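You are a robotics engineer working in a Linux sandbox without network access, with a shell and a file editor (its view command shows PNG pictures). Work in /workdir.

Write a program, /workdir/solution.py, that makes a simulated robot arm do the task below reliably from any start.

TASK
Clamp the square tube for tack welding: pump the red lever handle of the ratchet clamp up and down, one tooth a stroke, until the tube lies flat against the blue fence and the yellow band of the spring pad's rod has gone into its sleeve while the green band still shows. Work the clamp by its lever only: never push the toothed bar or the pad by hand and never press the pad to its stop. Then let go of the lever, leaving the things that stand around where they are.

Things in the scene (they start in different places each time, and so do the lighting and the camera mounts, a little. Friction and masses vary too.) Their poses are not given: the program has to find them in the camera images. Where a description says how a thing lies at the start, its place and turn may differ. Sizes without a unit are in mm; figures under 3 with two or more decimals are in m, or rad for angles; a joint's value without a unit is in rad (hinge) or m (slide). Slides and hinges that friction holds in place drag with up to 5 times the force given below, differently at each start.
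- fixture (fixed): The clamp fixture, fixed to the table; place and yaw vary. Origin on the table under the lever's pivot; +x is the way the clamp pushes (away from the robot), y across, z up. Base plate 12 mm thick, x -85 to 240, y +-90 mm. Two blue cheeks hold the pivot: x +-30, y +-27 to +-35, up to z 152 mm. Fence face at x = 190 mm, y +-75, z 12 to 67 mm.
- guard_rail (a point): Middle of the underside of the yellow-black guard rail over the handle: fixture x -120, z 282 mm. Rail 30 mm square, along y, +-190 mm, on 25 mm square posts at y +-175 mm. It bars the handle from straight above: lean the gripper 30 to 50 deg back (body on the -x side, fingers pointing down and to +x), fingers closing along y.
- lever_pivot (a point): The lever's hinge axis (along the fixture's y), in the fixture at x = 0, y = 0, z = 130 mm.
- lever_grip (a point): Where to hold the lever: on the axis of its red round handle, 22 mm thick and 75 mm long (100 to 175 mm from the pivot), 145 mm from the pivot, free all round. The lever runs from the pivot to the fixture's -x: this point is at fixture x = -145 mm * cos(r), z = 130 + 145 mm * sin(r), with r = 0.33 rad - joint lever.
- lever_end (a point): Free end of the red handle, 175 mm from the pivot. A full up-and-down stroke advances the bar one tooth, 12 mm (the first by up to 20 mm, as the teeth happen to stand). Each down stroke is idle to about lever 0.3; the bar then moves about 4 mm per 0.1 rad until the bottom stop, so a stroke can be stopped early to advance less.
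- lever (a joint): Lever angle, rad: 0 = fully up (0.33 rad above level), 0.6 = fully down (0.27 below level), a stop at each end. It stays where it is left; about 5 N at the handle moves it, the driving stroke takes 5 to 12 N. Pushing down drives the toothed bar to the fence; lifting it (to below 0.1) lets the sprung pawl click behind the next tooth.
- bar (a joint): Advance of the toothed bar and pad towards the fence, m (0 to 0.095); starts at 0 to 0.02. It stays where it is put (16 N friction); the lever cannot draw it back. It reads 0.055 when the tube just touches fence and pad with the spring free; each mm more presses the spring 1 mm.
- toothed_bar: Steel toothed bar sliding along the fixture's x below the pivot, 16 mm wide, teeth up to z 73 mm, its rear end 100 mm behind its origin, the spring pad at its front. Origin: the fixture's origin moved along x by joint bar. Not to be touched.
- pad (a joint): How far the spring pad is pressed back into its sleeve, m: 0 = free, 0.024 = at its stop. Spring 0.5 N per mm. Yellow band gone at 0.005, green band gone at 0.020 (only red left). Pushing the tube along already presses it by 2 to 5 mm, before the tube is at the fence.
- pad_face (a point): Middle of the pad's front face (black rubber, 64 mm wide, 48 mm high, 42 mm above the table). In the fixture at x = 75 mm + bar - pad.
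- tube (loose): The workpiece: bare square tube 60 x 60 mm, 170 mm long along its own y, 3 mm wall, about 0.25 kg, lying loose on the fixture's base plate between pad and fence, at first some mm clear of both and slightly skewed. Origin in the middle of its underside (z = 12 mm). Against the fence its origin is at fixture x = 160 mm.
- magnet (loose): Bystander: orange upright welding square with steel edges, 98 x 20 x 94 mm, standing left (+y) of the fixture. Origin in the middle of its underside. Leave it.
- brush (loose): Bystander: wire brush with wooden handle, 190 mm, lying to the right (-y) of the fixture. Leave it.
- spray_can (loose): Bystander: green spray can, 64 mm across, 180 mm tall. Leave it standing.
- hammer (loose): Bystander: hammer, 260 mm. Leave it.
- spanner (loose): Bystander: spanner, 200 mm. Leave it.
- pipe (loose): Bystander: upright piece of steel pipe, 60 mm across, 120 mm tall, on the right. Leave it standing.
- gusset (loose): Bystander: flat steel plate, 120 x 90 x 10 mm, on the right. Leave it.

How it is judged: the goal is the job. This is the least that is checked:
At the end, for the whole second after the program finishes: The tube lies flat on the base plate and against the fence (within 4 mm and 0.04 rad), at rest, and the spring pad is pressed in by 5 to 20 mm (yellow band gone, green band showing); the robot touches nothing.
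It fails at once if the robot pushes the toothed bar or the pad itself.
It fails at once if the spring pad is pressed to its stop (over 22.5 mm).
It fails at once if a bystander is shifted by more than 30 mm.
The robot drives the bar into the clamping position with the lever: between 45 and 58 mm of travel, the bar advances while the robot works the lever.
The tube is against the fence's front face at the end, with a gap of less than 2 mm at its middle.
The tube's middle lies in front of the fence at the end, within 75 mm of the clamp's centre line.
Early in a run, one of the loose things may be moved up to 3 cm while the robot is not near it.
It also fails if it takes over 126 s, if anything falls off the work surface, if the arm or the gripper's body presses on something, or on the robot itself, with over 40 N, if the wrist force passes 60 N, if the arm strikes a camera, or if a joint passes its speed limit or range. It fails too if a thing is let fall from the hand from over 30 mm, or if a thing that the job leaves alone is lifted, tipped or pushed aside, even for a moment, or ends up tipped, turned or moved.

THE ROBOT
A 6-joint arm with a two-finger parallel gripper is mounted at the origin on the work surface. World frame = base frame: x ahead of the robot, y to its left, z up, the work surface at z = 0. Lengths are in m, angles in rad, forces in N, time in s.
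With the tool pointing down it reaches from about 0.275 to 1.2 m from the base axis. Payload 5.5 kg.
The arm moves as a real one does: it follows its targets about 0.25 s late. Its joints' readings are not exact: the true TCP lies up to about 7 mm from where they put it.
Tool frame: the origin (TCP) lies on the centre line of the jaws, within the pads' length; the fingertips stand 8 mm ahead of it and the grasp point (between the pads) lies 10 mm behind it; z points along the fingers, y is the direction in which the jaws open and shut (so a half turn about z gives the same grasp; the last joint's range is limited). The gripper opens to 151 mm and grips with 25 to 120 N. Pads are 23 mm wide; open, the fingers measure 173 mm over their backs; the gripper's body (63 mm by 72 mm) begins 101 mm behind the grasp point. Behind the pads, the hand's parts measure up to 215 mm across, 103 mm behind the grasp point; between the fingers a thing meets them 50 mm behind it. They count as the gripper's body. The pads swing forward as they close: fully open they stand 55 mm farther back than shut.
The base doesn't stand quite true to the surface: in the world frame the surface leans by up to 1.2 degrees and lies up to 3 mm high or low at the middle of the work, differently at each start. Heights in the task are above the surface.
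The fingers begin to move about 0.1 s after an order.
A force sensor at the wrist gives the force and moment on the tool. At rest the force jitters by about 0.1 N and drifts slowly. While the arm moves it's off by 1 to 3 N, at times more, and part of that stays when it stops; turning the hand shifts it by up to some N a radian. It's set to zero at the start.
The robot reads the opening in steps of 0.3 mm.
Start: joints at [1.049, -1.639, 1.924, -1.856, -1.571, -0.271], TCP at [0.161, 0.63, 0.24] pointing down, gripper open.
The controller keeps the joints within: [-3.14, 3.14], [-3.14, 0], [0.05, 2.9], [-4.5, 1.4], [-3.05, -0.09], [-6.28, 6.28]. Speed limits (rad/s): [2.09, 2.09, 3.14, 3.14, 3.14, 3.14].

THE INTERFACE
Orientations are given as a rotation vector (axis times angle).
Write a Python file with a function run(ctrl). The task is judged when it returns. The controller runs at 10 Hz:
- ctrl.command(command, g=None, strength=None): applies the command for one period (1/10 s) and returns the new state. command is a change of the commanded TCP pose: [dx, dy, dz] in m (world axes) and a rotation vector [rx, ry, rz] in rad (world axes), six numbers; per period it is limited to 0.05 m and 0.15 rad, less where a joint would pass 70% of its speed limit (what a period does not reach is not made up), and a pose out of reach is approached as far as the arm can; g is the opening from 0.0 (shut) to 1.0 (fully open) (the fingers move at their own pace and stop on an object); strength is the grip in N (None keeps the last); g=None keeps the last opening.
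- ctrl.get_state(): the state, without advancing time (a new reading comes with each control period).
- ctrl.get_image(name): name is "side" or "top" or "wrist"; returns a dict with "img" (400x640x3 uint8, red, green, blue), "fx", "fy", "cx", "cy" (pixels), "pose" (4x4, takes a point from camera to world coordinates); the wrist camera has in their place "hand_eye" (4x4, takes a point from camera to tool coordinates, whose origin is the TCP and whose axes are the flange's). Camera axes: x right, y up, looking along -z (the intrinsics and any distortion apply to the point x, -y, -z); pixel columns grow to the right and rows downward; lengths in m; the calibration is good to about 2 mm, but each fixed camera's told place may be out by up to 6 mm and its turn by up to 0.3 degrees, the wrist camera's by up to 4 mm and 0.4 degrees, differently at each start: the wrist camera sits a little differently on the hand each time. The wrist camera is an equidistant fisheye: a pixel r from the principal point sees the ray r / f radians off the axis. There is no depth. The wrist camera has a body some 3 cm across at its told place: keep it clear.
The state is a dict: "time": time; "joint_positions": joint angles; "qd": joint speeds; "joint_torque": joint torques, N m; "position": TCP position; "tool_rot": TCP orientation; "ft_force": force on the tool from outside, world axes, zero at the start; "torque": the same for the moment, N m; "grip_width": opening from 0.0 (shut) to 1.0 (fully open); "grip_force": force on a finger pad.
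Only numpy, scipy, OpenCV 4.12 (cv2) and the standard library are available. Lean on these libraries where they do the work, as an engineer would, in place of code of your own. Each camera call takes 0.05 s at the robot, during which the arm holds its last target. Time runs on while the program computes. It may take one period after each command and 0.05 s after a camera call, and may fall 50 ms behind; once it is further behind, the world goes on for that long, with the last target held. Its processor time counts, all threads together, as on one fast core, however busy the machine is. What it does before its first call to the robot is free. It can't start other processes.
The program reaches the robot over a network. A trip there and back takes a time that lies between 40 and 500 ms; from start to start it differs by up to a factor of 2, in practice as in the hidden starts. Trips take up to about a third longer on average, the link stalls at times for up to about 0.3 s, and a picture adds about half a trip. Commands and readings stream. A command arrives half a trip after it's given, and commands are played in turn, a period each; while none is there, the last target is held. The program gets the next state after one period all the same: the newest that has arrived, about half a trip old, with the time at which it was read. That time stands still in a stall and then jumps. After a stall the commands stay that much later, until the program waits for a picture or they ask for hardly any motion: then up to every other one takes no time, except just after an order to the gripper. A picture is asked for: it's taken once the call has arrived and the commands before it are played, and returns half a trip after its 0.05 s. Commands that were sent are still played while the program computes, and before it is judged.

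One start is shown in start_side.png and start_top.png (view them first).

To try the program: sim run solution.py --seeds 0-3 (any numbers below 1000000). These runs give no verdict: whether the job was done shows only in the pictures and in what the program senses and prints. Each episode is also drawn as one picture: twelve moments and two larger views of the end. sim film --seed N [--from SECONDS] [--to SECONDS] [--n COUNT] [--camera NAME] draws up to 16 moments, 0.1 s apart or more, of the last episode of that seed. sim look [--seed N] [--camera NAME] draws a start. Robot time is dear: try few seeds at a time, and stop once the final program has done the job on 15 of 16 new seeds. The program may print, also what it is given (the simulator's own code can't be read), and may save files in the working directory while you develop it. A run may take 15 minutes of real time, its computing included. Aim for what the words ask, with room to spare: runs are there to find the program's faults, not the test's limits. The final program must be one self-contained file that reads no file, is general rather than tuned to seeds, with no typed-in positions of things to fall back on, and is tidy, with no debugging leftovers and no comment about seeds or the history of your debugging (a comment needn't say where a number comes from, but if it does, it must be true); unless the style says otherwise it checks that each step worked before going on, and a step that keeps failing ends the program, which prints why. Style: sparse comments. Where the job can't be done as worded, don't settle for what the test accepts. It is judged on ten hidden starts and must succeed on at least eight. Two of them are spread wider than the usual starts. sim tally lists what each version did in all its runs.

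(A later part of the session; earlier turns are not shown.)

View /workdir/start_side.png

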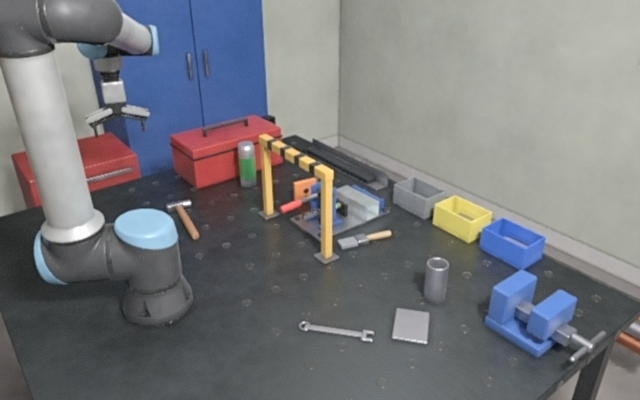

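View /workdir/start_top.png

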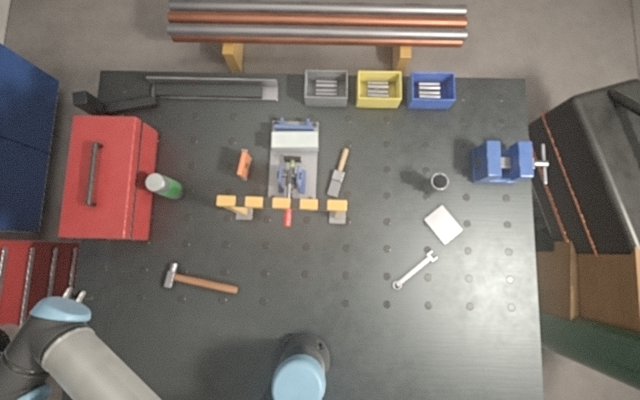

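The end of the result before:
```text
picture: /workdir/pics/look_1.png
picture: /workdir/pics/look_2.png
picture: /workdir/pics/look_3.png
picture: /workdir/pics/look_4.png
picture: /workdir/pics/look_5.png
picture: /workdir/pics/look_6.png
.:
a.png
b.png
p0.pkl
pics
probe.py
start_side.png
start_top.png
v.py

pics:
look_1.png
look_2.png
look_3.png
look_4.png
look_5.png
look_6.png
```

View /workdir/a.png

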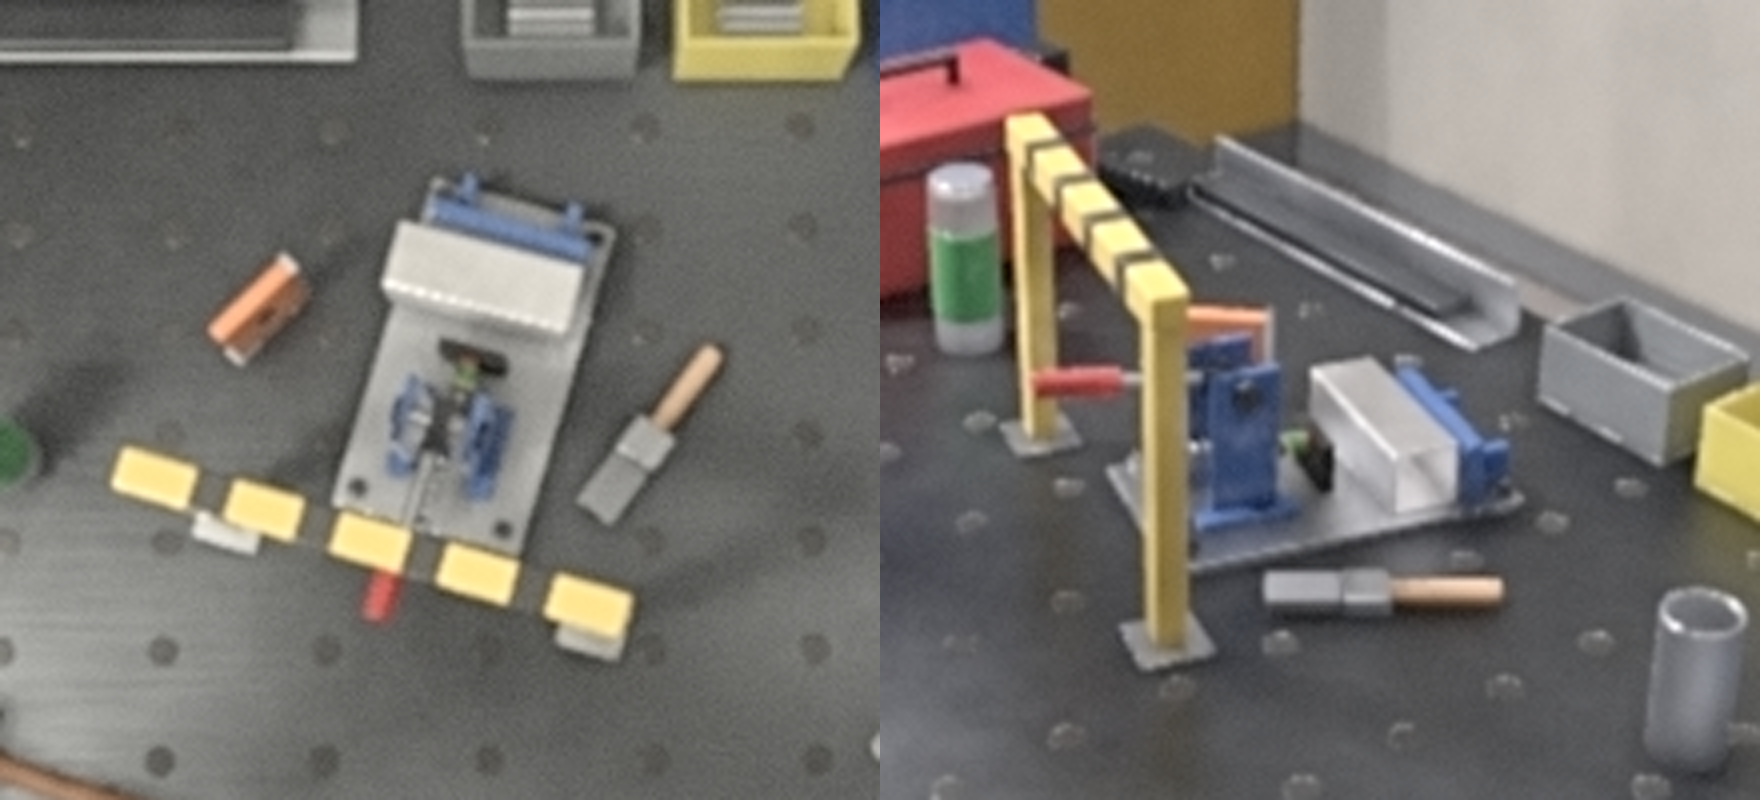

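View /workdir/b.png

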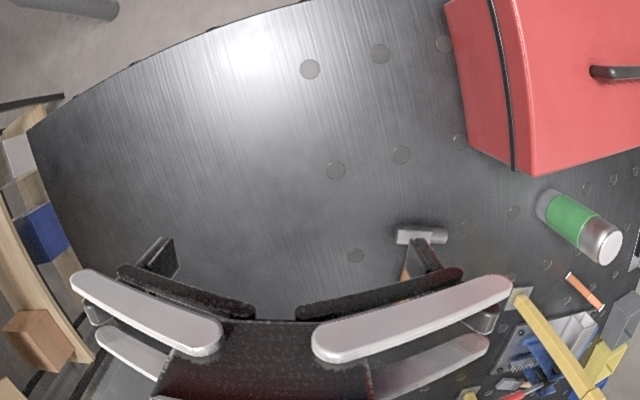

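```bash
cd /workdir; python3 -c "
import cv2,numpy as np
I=[cv2.imread(f'pics/look_{i}.png') for i in range(1,7)];print(I[0].shape)
I=[cv2.resize(i,(640,400)) for i in I]
cv2.imwrite('a.png',np.vstack([np.hstack(I[:3]),np.hstack(I[3:])]))"
```

View /workdir/a.png

```text
(400, 640, 3)
```

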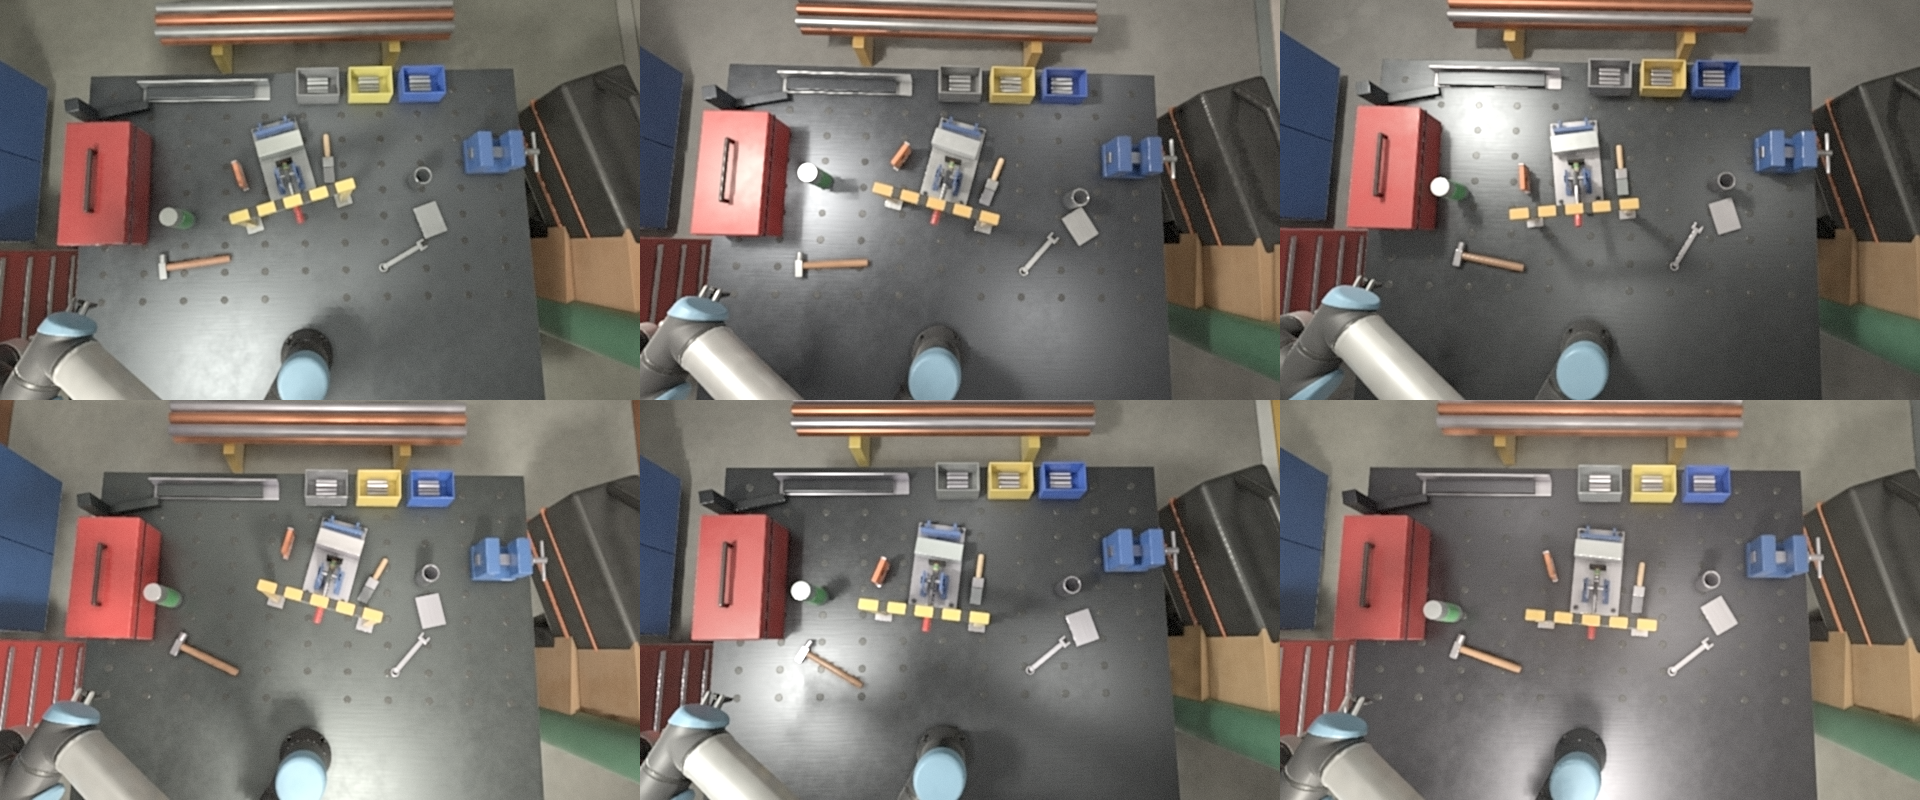

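```bash
cd /workdir; cat > kin.py <<'E'
import numpy as np
from scipy.spatial.transform import Rotation as Rot
from scipy.optimize import least_squares
D=[0.1807,0,0,0.17415,0.11985,0.11655+0.275];A=[0,-0.6127,-0.57155,0,0,0];AL=[np.pi/2,0,0,np.pi/2,-np.pi/2,0]
def fk(q,all=False):
    T=np.diag([-1.,-1,1,1]);o=[]
    for t,d,a,al in zip(q,D,A,AL):
        c,s,ca,sa=np.cos(t),np.sin(t),np.cos(al),np.sin(al)
        T=T@np.array([[c,-s*ca,s*sa,a*c],[s,c*ca,-c*sa,a*s],[0,sa,ca,d],[0,0,0,1]]);o.append(T)
    return o if all else T
if __name__=='__main__':
    import pickle
    d=pickle.load(open('p0.pkl','rb'));s=d['s']
    T=fk(s['joint_positions']);print(T,s['position'],Rot.from_rotvec(s['tool_rot']).as_matrix())
    c=d['top']
    def bp(u,v,z):
        r=c['pose'][:3,:3]@[(u-c['cx'])/c['fx'],-(v-c['cy'])/c['fy'],-1];o=c['pose'][:3,3];return o+r*(z-o[2])/r[2]
    print(bp(180+370/4,80+541/4,.312),bp(180+448/4,80+435/4,.152),bp(180+510/4,80+228/4,.067))
E
python3 kin.py
```

```text
[[ 9.68720534e-01 -2.48154242e-01 -6.79491684e-06  1.61394156e-01]
 [-2.48154242e-01 -9.68720533e-01 -1.89564342e-05  6.30081673e-01]
 [-1.87825591e-06  2.00496745e-05 -1.00000000e+00  2.39455396e-01]
 [ 0.00000000e+00  0.00000000e+00  0.00000000e+00  1.00000000e+00]] [0.16132576 0.62966179 0.23999761] [[ 2.48154242e-01  9.68720534e-01 -6.79491684e-06]
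 [ 9.68720533e-01 -2.48154242e-01 -1.89564342e-05]
 [-2.00496745e-05 -1.87825591e-06 -1.00000000e+00]]
[0.48122405 0.067104   0.312     ] [0.58193115 0.02532348 0.152     ] [ 0.78526933 -0.02340509  0.067     ]
```

```bash
cd /workdir; cat > ik.py <<'E'
from kin import *
np.set_printoptions(precision=2,suppress=True)
def ik(p,R,q0):
    def f(q):
        T=fk(q);Rq=T[:3,:3]@np.array([[0,1,0],[-1,0,0],[0,0,1]]).T
        return np.r_[T[:3,3]-p,.3*Rot.from_matrix(Rq@R.T).as_rotvec()]
    r=least_squares(f,q0);return r.x,np.abs(r.fun).max()
T=fk([1.049, -1.639, 1.924, -1.856, -1.571, -0.271]);print(T[:3,:3]@np.array([[0,1,0],[-1,0,0],[0,0,1]]).T)
for fx,fy,yaw in [(.6,.03,-.27),(.6,0,0),(.6,.08,.3),(.57,0,0),(.57,.1,.35),(.57,-.03,-.35)]:
  for lean,r,back in [(33,.33,.05),(33,.33,0),(33,-.27,0),(40,-.27,0),(50,-.27,0)]:
    l=np.radians(lean);Z=Rot.from_euler('z',yaw).as_matrix()
    z=np.array([np.sin(l),0,-np.cos(l)]);x=np.array([np.cos(l),0,np.sin(l)]);R=Z@np.c_[x,np.cross(z,x),z]
    p=np.array([fx,fy,0])+Z@(np.array([-.145*np.cos(r),0,.13+.145*np.sin(r)])+(.01-back)*z)
    q,e=ik(p,R,[-.6,-2,2.5,-2.3,-1.5,-.5]);o=fk(q,True)
    print(fx,fy,yaw,lean,r,back,q,round(e,3),'r',np.hypot(*o[4][:2,3]).round(3))
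E
python3 ik.py
```

```text
[[-0.25 -0.97  0.  ]
 [-0.97  0.25  0.  ]
 [-0.   -0.   -1.  ]]
0.6 0.03 -0.27 33 0.33 0.05 [-0.2  -2.39  2.61 -2.37 -1.61 -3.08] 0.0 r 0.274
0.6 0.03 -0.27 33 0.33 0 [-0.21 -2.26  2.66 -2.54 -1.61 -3.09] 0.0 r 0.294
0.6 0.03 -0.27 33 -0.27 0 [-0.21 -2.09  2.79 -2.84 -1.61 -3.09] 0.0 r 0.292
0.6 0.03 -0.27 40 -0.27 0 [-0.19 -2.05  2.87 -3.09 -1.62 -3.08] 0.0 r 0.265
0.6 0.03 -0.27 50 -0.27 0 [-0.17 -1.76  2.98 -3.67 -1.65 -3.08] 0.0 r 0.234
0.6 0 0 33 0.33 0.05 [-0.87 -2.63  2.61 -1.94 -1.14  2.36] 0.0 r 0.228
0.6 0 0 33 0.33 0 [-0.75 -2.48  2.68 -2.21 -1.19  2.48] 0.0 r 0.255
0.6 0 0 33 -0.27 0 [-0.76 -2.38  2.82 -2.45 -1.19  2.47] 0.0 r 0.252
0.6 0 0 40 -0.27 0 [-0.94 -2.62  2.9  -2.3  -1.02  2.33] 0.0 r 0.215
0.6 0 0 50 -0.27 0 [-1.57 -3.42  2.81 -0.96 -0.71  1.57] 0.004 r 0.174
0.6 0.08 0.3 33 0.33 0.05 [-0.91 -2.57  2.57 -1.8  -1.04  2.  ] 0.0 r 0.246
0.6 0.08 0.3 33 0.33 0 [-0.78 -2.44  2.64 -2.07 -1.07  2.14] 0.0 r 0.271
0.6 0.08 0.3 33 -0.27 0 [-0.79 -2.34  2.78 -2.3  -1.07  2.13] 0.0 r 0.269
0.6 0.08 0.3 40 -0.27 0 [-0.98 -2.54  2.85 -2.12 -0.91  1.94] 0.0 r 0.235
0.6 0.08 0.3 50 -0.27 0 [-1.37 -2.97  2.86 -1.34 -0.7   1.41] 0.0 r 0.193
0.57 0 0 33 0.33 0.05 [-1.08 -2.81  2.59 -1.65 -1.07  2.14] 0.0 r 0.198
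0.57 0 0 33 0.33 0 [-0.89 -2.65  2.68 -2.   -1.14  2.34] 0.0 r 0.225
0.57 0 0 33 -0.27 0 [-0.9  -2.62  2.83 -2.16 -1.13  2.33] 0.0 r 0.222
0.57 0 0 40 -0.27 0 [-1.23 -3.07  2.85 -1.63 -0.92  2.01] 0.0 r 0.185
0.57 0 0 50 -0.27 0 [-1.57 -3.38  2.79 -0.98 -0.76  1.57] 0.02 r 0.174
0.57 0.1 0.35 33 0.33 0.05 [-1.03 -2.68  2.56 -1.57 -1.01  1.8 ] 0.0 r 0.222
0.57 0.1 0.35 33 0.33 0 [-0.86 -2.56  2.64 -1.88 -1.04  2.  ] 0.0 r 0.247
0.57 0.1 0.35 33 -0.27 0 [-0.87 -2.51  2.79 -2.06 -1.03  1.98] 0.0 r 0.244
0.57 0.1 0.35 40 -0.27 0 [-1.12 -2.77  2.82 -1.7  -0.88  1.7 ] 0.0 r 0.211
0.57 0.1 0.35 50 -0.27 0 [-1.86 -3.18  2.73 -0.5  -0.91  0.71] 0.001 r 0.174
0.57 -0.03 -0.35 33 0.33 0.05 [-0.39 -2.53  2.63 -2.25 -1.55 -3.18] 0.0 r 0.241
0.57 -0.03 -0.35 33 0.33 0 [-0.38 -2.41  2.69 -2.43 -1.55 -3.17] 0.0 r 0.261
0.57 -0.03 -0.35 33 -0.27 0 [-0.39 -2.26  2.83 -2.71 -1.55 -3.17] 0.0 r 0.259
0.57 -0.03 -0.35 40 -0.27 0 [-0.39 -2.28  2.91 -2.9  -1.54 -3.18] 0.0 r 0.232
0.57 -0.03 -0.35 50 -0.27 0 [-0.41 -2.08  3.05 -3.41 -1.52 -3.18] 0.0 r 0.202
```

```bash
cd /workdir; cat > base.py <<'E'
import numpy as np, cv2, pickle
from scipy.spatial.transform import Rotation as Rot

def colour_maps(img):
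    r,g,b=np.moveaxis(img.astype(np.float32),2,0)
    s=r+g+b+60
    return dict(yellow=np.clip((np.minimum(r,g)-b-0.7*np.abs(r-g))/s*12,0,1),
                blue=np.clip((b-r)/s*8,0,1), red=np.clip((r-np.maximum(g,b)-np.abs(g-b))/s*6,0,1))

def rough(cam):
    maps=colour_maps(cam['img']);step=.003
    xs=np.arange(.3,1.1,step);ys=np.arange(-.5,.5,step)
    X,Y=np.meshgrid(xs,ys,indexing='ij');Ti=np.linalg.inv(cam['pose'])
    def ortho(m,z):
        p=np.stack([X,Y,np.full_like(X,z)],-1)@Ti[:3,:3].T+Ti[:3,3]
        u=cam['cx']-cam['fx']*p[...,0]/p[...,2];v=cam['cy']+cam['fy']*p[...,1]/p[...,2]
        return cv2.remap(m,u.astype(np.float32),v.astype(np.float32),cv2.INTER_LINEAR)
    parts=[(ortho(maps['yellow'],.312),-.12,.015,.19,2),(ortho(maps['blue'],.067),.198,.008,.075,1),(ortho(maps['red'],.16),-.155,.015,.011,.5)]
    best=(-1,)
    k=np.arange(-85,86)*step;KX,KY=np.meshgrid(k,k,indexing='ij')
    for yaw in np.arange(-.8,.8,.02):
        a=KX*np.cos(yaw)+KY*np.sin(yaw);b=-KX*np.sin(yaw)+KY*np.cos(yaw);sc=0
        for im,x0,hx,hy,w in parts:
            K=(np.clip((hx-abs(a-x0))/step+.5,0,1)*np.clip((hy-abs(b))/step+.5,0,1)).astype(np.float32)
            sc=sc+w*cv2.filter2D(im,-1,K/K.sum(),borderType=cv2.BORDER_CONSTANT)
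        i,j=np.unravel_index(sc.argmax(),sc.shape)
        if sc[i,j]>best[0]:best=(sc[i,j],xs[i],ys[j],yaw)
    return best

class Arm:
    def __init__(s,c):
        s.c=c;s.s=c.get_state();s.p=s.s['position'].copy();s.R=Rot.from_rotvec(s.s['tool_rot']);s.log=[]
    def step(s,p,R,**k):
        s.s=s.c.command(np.r_[p-s.p,(R*s.R.inv()).as_rotvec()],**k);s.p=np.array(p);s.R=R;s.log.append((s.p,s.s))
    def move(s,p,R,v=.25,w=.7,**k):
        p0,R0=s.p,s.R;rv=(R*R0.inv()).as_rotvec()
        n=int(max(np.linalg.norm(p-p0)/v,np.linalg.norm(rv)/w)*15)+3
        for i in range(1,n+1):
            a=.5-.5*np.cos(np.pi*i/n);s.step(p0+a*(p-p0),Rot.from_rotvec(a*rv)*R0,**k)
    def wait(s,n,**k):
        for _ in range(n):s.step(s.p,s.R,**k)
def lean(l):
    l=np.radians(l);z=np.array([np.sin(l),0,-np.cos(l)]);x=np.array([np.cos(l),0,np.sin(l)]);return Rot.from_matrix(np.c_[x,np.cross(z,x),z])
E
cat > probe.py <<'E'
exec(open('/workdir/base.py').read())
def run(ctrl):
    a=Arm(ctrl);top=ctrl.get_image('top');b=rough(top);print(b,ctrl.get_state()['time'])
    o=np.array([b[1],b[2],0]);Z=Rot.from_euler('z',b[3]);out=[]
    def shot():
        a.wait(8);d={n:ctrl.get_image(n) for n in('wrist','top','side')};a.wait(1);d['s']=a.s;out.append(d);print(a.s['time'],a.s['position']-a.p,a.s['joint_positions'].round(2),a.s['ft_force'].round(1))
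    a.move(a.p+[0,0,.18],a.R,g=.45)
    a.move(o+Z.apply([-.05,0,.40]),Z*lean(5));shot()
    a.move(o+Z.apply([.04,0,.24]),Z*lean(5));shot()
    a.move(o+Z.apply([-.0,0,.40]),Z*lean(5))
    a.move(o+Z.apply([-.21,0,.40]),Z*lean(20));shot()
    a.move(o+Z.apply([-.21,0,.27]),Z*lean(33));shot()
    a.move(o+Z.apply([-.185,0,.225]),Z*lean(33));shot()
    a.move(o+Z.apply([-.22,0,.2]),Z*lean(25))
    a.move(o+Z.apply([-.22,0,.11]),Z*lean(20));shot()
    pickle.dump((b,top,out),open('/workdir/p1.pkl','wb'))
E
python3 -c "
from base import *
import time
t=time.time();print(rough(pickle.load(open('p0.pkl','rb'))['top']),time.time()-t)"
cat base.py > t.py; tail -n +2 probe.py >> t.py; sim run t.py --seeds 0
python3 -c "
from base import *
b,top,out=pickle.load(open('p1.pkl','rb'))
I=[d['wrist']['img'][...,::-1] for d in out]
cv2.imwrite('a.png',np.vstack([np.hstack(I[:3]),np.hstack(I[3:])]))"
```

View /workdir/a.png

```text
(np.float32(2.783273), np.float64(0.5970000000000002), np.float64(0.034000000000000474), np.float64(-0.2999999999999996)) 1.1645681858062744
seed 0: ran (30.5 s, 1.27 s of it while the program computed)
  peaks (forces smoothed over 0.04 s; joint_speed as a share of its limit): {'wrist_N': 1.01, 'joint_speed': 0.25}
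  printed:
    (np.float32(2.7758813), np.float64(0.5970000000000002), np.float64(0.034000000000000474), np.float64(-0.2999999999999996)) 1.6
    9.75 [4.95664180e-06 1.10151445e-05 1.46356574e-05] [-0.23 -1.9   1.87 -1.62 -1.58  0.07] [ 0.3 -0.5  0.1]
    13.525 [1.11219520e-05 6.64451227e-06 2.38775312e-05] [-0.24 -1.71  2.01 -1.96 -1.58  0.06] [ 0.6 -0.6 -0.1]
    18.6 [ 7.33567338e-06  1.19227350e-05 -4.00930619e-06] [-0.15 -2.34  2.15 -1.73 -1.62  0.14] [ 0.3 -0.9  0.2]
    21.975 [2.13370904e-06 2.36985665e-05 1.18126760e-05] [-0.08 -2.51  2.52 -2.15 -1.69  0.19] [ 0.6 -0.6  0.3]
    25.025 [1.64387635e-06 1.28796010e-05 5.63723330e-06] [-0.11 -2.43  2.59 -2.3  -1.68  0.16] [ 0.1 -0.4  0.2]
    28.9083 [-2.07800701e-06  1.24928021e-05  1.27062555e-05] [-0.14 -2.31  2.66 -2.27 -1.62  0.15] [ 0.4 -0.3  0. ]
seed 0 drawn, picture: /workdir/pics/film_2_0.png
1 run
```

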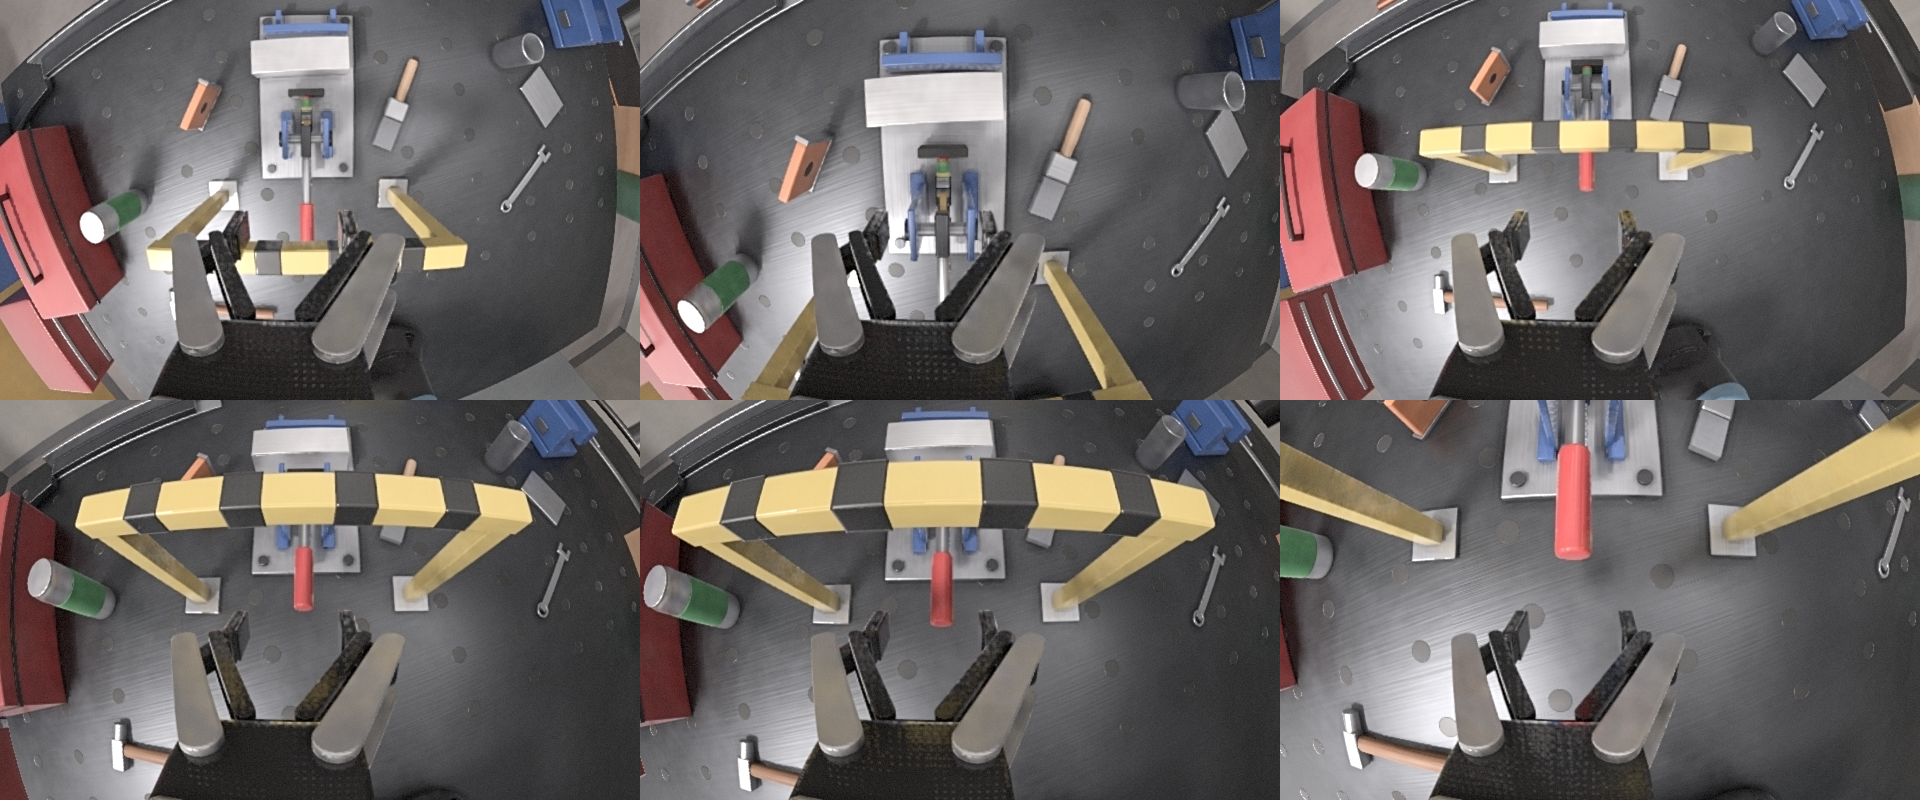

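```bash
cd /workdir; python3 -c "
from base import *
b,top,out=pickle.load(open('p1.pkl','rb'))
I=[d['wrist']['img'][...,::-1] for d in out]
f=lambda x,k:cv2.resize(x,None,fx=k,fy=k,interpolation=cv2.INTER_CUBIC)
cv2.imwrite('a.png',np.hstack([f(I[0][0:260,220:390],4),f(I[1][20:280,210:400],4)]))
cv2.imwrite('b.png',np.hstack([out[4]['top']['img'],out[4]['side']['img']])[...,::-1])"
```

View /workdir/a.png

View /workdir/b.png

View /workdir/pics/film_2_0.png

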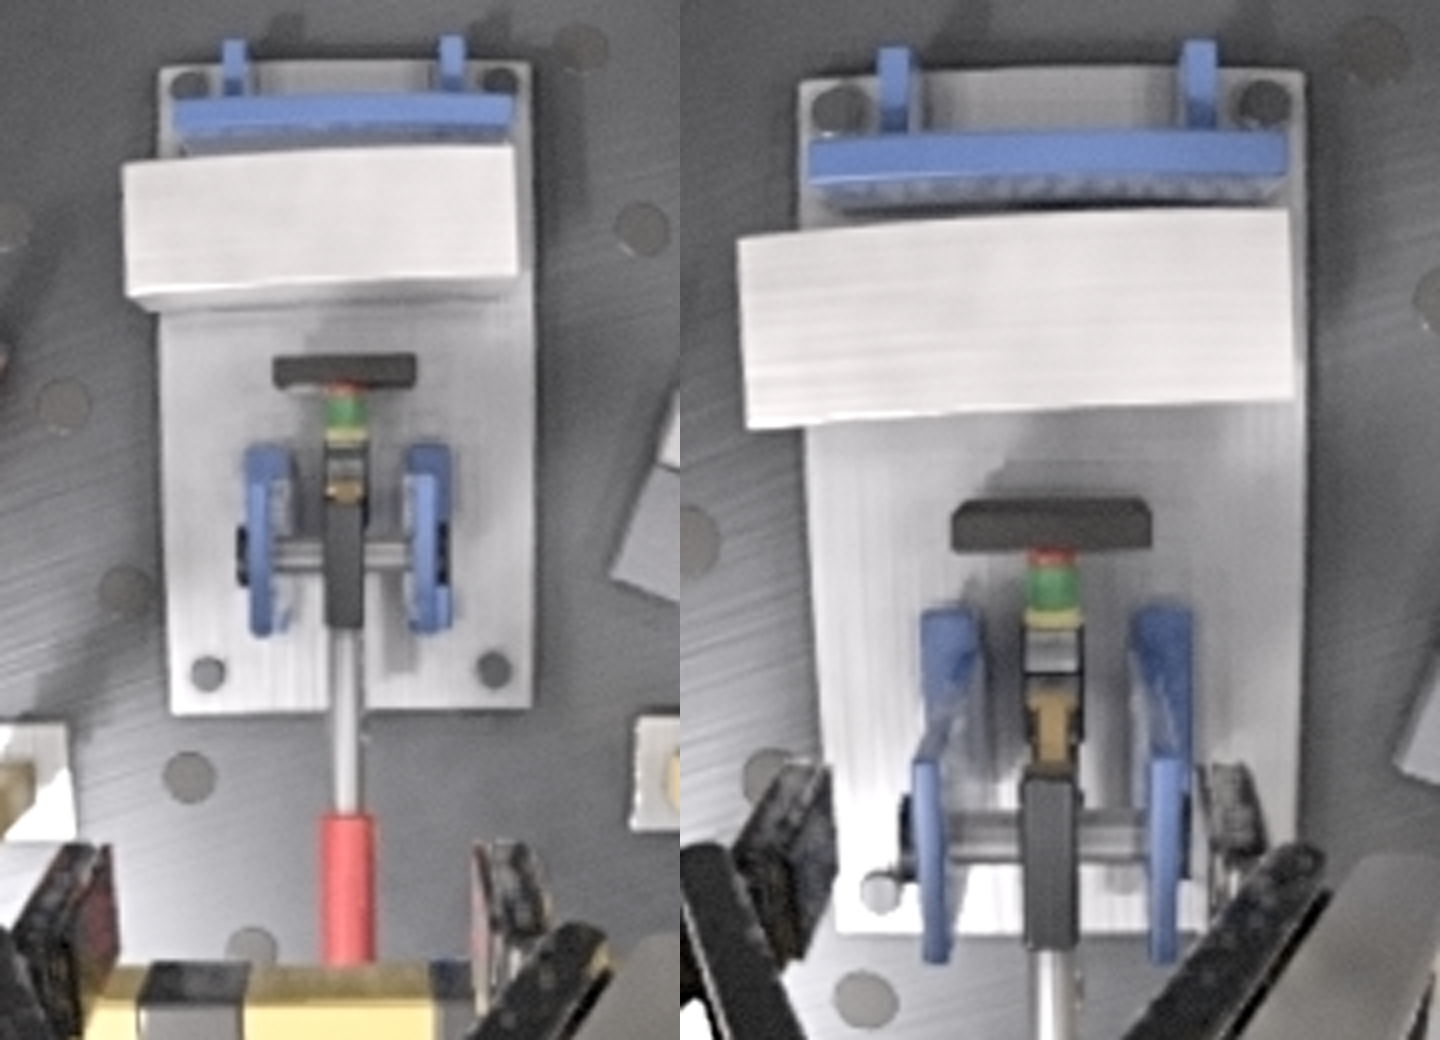

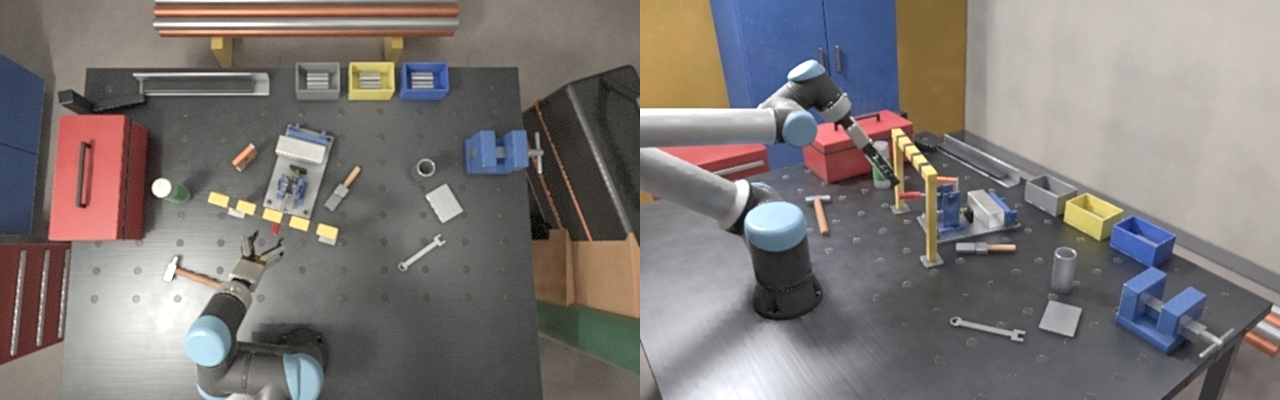

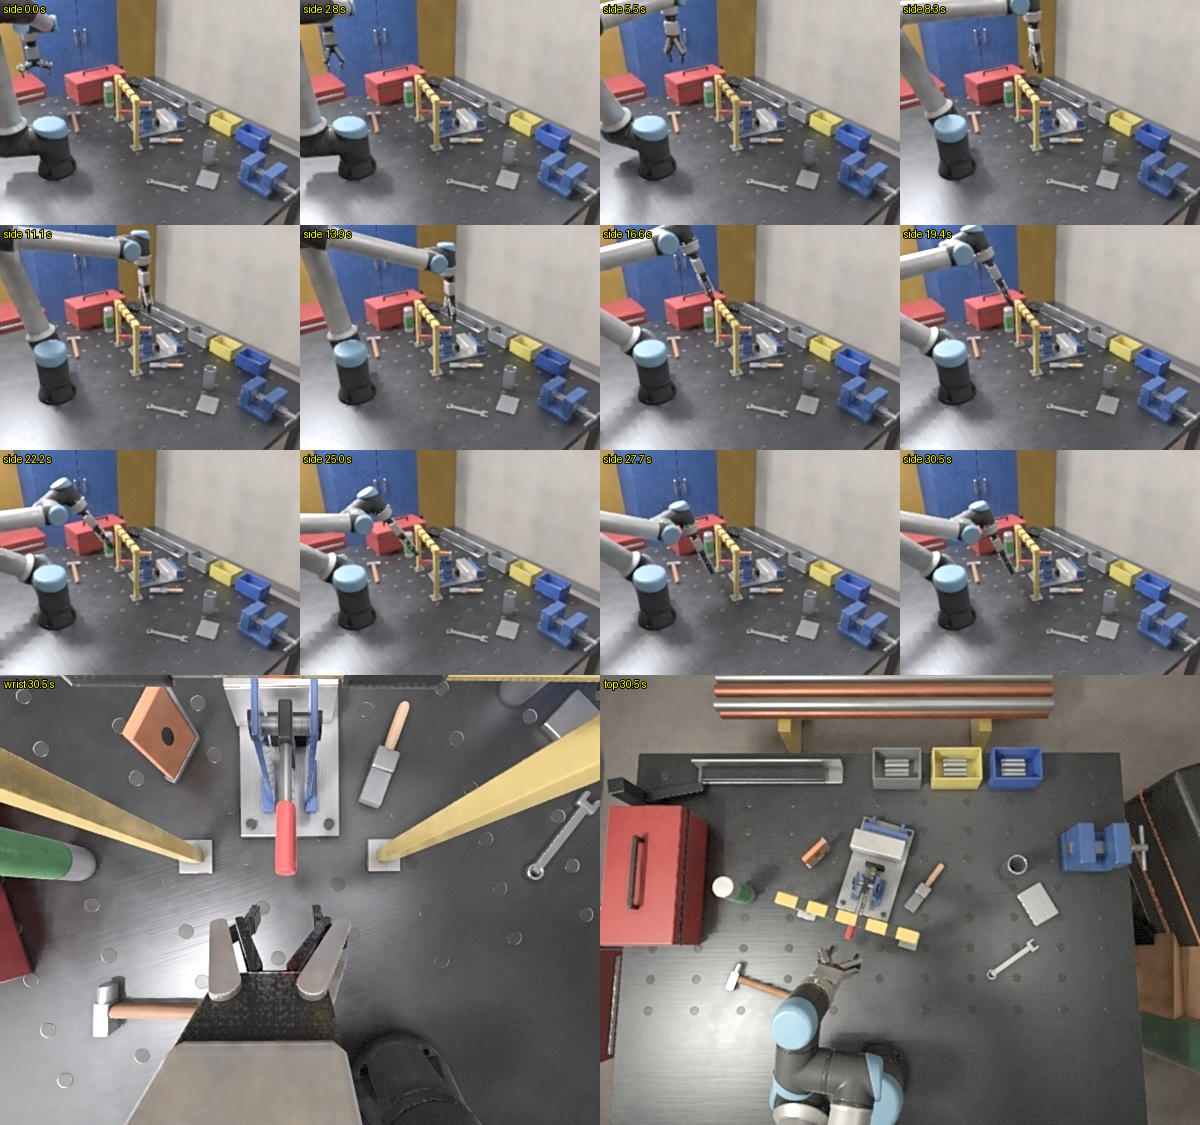

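```bash
cd /workdir; cat > fit.py <<'E'
from base import *
from scipy.optimize import least_squares
from scipy.ndimage import map_coordinates
import itertools
PIVOT=np.array([0,0,.13])
def pose(R,p):
    T=np.eye(4);T[:3,:3]=R.as_matrix();T[:3,3]=p;return T
def apply(T,p):return p@T[:3,:3].T+T[:3,3]
def project(cam,T,p):
    c=apply(T,p)*[1,-1,-1];rho=np.hypot(c[...,0],c[...,1])+1e-12
    k=np.arctan2(rho,c[...,2])/rho if 'hand_eye' in cam else 1/c[...,2]
    return c[...,:2]*k[...,None]*[cam['fx'],cam['fy']]+[cam['cx'],cam['cy']]
def chans(img):
    r,g,b=np.moveaxis(cv2.GaussianBlur(img.astype(np.float32),(0,0),.7),2,0)
    return dict(yellow=(r+g)/2-b,blue=b-r,red=r-g,grey=(r+g+b)/3,green=g-r)
BOXES=[('yellow',(-.135,-.19,.282),(-.105,.19,.312)),
 ('yellow',(-.1325,.1625,.006),(-.1075,.1875,.282)),('yellow',(-.1325,-.1875,.006),(-.1075,-.1625,.282)),
 ('grey',(-.085,-.09,.0115),(.24,.09,.012)),
 ('blue',(.19,-.075,.012),(.206,.075,.067)),
 ('blue',(-.03,.027,.012),(.03,.035,.152)),('blue',(-.03,-.035,.012),(.03,-.027,.152))]
TUBE=((.095,-.125,.013),(.188,.125,.072))
def hidden(p,eye,lo,hi):
    d=eye-p;d=np.where(abs(d)<1e-9,1e-9,d);a=(np.array(lo)+1e-4-p)/d;b=(np.array(hi)-1e-4-p)/d
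    n=np.minimum(a,b).max(1);f=np.maximum(a,b).min(1);return (n<f)&(f>0)&(n<1)
def lever_T(r):return pose(Rot.from_euler('y',r),PIVOT)
def outline(eye,r):
    out=[]
    for ch,lo,hi in BOXES:
        B=np.array([lo,hi]);front=np.array([eye<B[0],eye>B[1]])
        for k in range(3):
            i,j=(k+1)%3,(k+2)%3
            for a,b in itertools.product((0,1),(0,1)):
                if front[a,i]==front[b,j] or B[1,k]-B[0,k]<.007:continue
                if ch=='blue' and not((i==2 and a)or(j==2 and b)):continue
                if ch=='yellow' and hi[2]<.3 and k!=2:continue
                n=max(1,int((B[1,k]-B[0,k])/.008));p=np.zeros((n,3));p[:,k]=B[0,k]+(np.arange(n)+.5)/n*(B[1,k]-B[0,k]);p[:,i]=B[a,i];p[:,j]=B[b,j]
                o=np.zeros(3)
                if front[a,i]:o[j]=2*b-1
                else:o[i]=2*a-1
                out+=[(ch,q,np.eye(3)[k],o,0) for q in p]
    e=apply(np.linalg.inv(lever_T(r)),eye);ph=np.arctan2(e[2],e[1]);h=np.arccos(.011/np.hypot(e[1],e[2]))
    rad=lambda a:np.array([0,np.cos(a),np.sin(a)]);X=np.eye(3)[0]
    for a in(ph-h,ph+h):out+=[('red',x*X+.011*rad(a),X,rad(a),1) for x in np.linspace(-.17,-.105,12)]
    for x,sg in((-.175,-1),(-.1,1)):
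        seen=(e[0]-x)*sg>0
        for a in ph+np.pi*seen+np.linspace(-.7,.7,9):
            if not(seen and sg>0):out.append(('red',x*X+.011*rad(a),rad(a+np.pi/2),rad(a) if seen else sg*X,1))
    return [np.array(x) for x in zip(*out)]
def place(p,m,r):return np.where(m[:,None]>0,apply(lever_T(r),p),p)
def fit(cam,Twc,F,r,dbg=None):
    C=chans(cam['img']);Tcw=np.linalg.inv(Twc)
    for reach in(14,8,4,2.5,2.5):
        T=Tcw@F;eye=np.linalg.inv(T)[:3,3];ch,p,t,o,m=outline(eye,r)
        P=place(p,m,r);uv=project(cam,T,P);tt=project(cam,T,place(p+1e-3*t,m,r))-uv;oo=project(cam,T,place(p+1e-3*o,m,r))-uv
        n=tt[:,::-1]*[1,-1];n/=np.linalg.norm(n,axis=1)[:,None];n*=np.sign((n*oo).sum(1))[:,None]
        ok=(uv>4).all(1)&(uv<[636,396]).all(1)&~((uv[:,1]>205)&(abs(uv[:,0]-290)<135))
        for lo,hi in[b[1:] for b in BOXES]:ok&=~hidden(P,eye,lo,hi)
        ok&=~hidden(P,eye,*TUBE)
        s=np.arange(-reach-1,reach+1.01,.25);xy=uv[:,None]+s[:,None]*n[:,None];v=np.zeros(xy.shape[:2])
        for c in set(ch):v[ch==c]=map_coordinates(C[c],xy[ch==c][...,::-1].transpose(2,0,1),order=1,mode='nearest')
        g=v[:,:-6]-v[:,6:];k=g.argmax(1);pk=g.max(1);ok&=(pk>12)&(k>0)&(k<g.shape[1]-1)
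        w=np.clip(g-.6*pk[:,None],0,None)*(abs(np.arange(g.shape[1])-k[:,None])<8)
        d=(w*s[3:-3]).sum(1)/(w.sum(1)+1e-9);tgt=(uv+d[:,None]*n)[ok]
        def res(x):
            Tn=T@pose(Rot.from_rotvec(x[:3]),x[3:6]);return np.r_[((project(cam,Tn,place(p[ok],m[ok],r+x[6]))-tgt)*n[ok]).sum(1),x[:3]*30,x[3:6]*50,x[6]*2]
        so=least_squares(res,np.zeros(7),loss='cauchy',f_scale=reach/5,x_scale=[1,1,1,.2,.2,.2,3],max_nfev=15);x=so.x
        F=F@pose(Rot.from_rotvec(x[:3]),x[3:6]);r+=x[6]
    e=so.fun[:-7]
    if dbg is not None:
        im=cv2.resize(cam['img'][...,::-1],None,fx=3,fy=3,interpolation=cv2.INTER_CUBIC)
        for q,ee in zip(tgt,e):cv2.circle(im,tuple(np.int32(q*3+1.5)),2,(0,255,0) if abs(ee)<.6 else (0,0,255) if ee>0 else (255,0,0),-1)
        dbg.append(im);print({str(c):(int((ch[ok]==c).sum()),np.median(e[ch[ok]==c]).round(2).item()) for c in sorted(set(ch[ok]))})
    return F,r,(abs(e)<1).sum(),np.median(abs(e))
if __name__=='__main__':
    import time
    np.set_printoptions(precision=4,suppress=True)
    b,top,out=pickle.load(open('p1.pkl','rb'));dbg=[]
    for d in out:
        s=d['s'];Twc=pose(Rot.from_rotvec(s['tool_rot']),s['position'])@d['wrist']['hand_eye'];t=time.time()
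        F,r,n,e=fit(d['wrist'],Twc,pose(Rot.from_euler('z',b[3]),[b[1],b[2],0]),.15,dbg)
        print(apply(F,PIVOT),Rot.from_matrix(F[:3,:3]).as_euler('xyz'),round(.33-r,3),n,round(e,2),round(time.time()-t,2))
    cv2.imwrite('a.png',np.vstack([dbg[0][:900],dbg[3][:750]]))
E
python3 fit.py
```

View /workdir/a.png

```text
{'blue': (31, 0.2), 'grey': (92, -0.04), 'yellow': (46, 0.15)}
[0.5904 0.034  0.1371] [ 0.0201 -0.008  -0.2909] 0.199 162 0.17 0.06
{'blue': (18, 0.44), 'grey': (55, -0.08), 'yellow': (62, 0.24)}
[0.5908 0.033  0.1369] [ 0.0194 -0.0065 -0.2917] 0.18 135 0.24 0.04
{'blue': (32, -0.01), 'grey': (34, -0.09), 'red': (27, 0.46), 'yellow': (131, 0.13)}
[0.5911 0.0349 0.1371] [ 0.0154 -0.0015 -0.2896] 0.146 196 0.18 0.05
{'blue': (23, -0.0), 'grey': (39, -0.06), 'red': (33, 0.5), 'yellow': (146, 0.19)}
[0.5913 0.0342 0.1368] [ 0.016  -0.0013 -0.2888] 0.21 205 0.2 0.05
{'blue': (18, -0.06), 'grey': (39, -0.09), 'red': (27, 0.24), 'yellow': (118, 0.13)}
[0.5916 0.0337 0.1366] [ 0.0166 -0.0016 -0.2882] 0.21 179 0.18 0.05
{'grey': (50, 0.07), 'red': (41, 0.89), 'yellow': (101, 0.9)}
[0.5917 0.0331 0.1377] [ 0.0157 -0.001  -0.2899] 0.204 129 0.24 0.07
```

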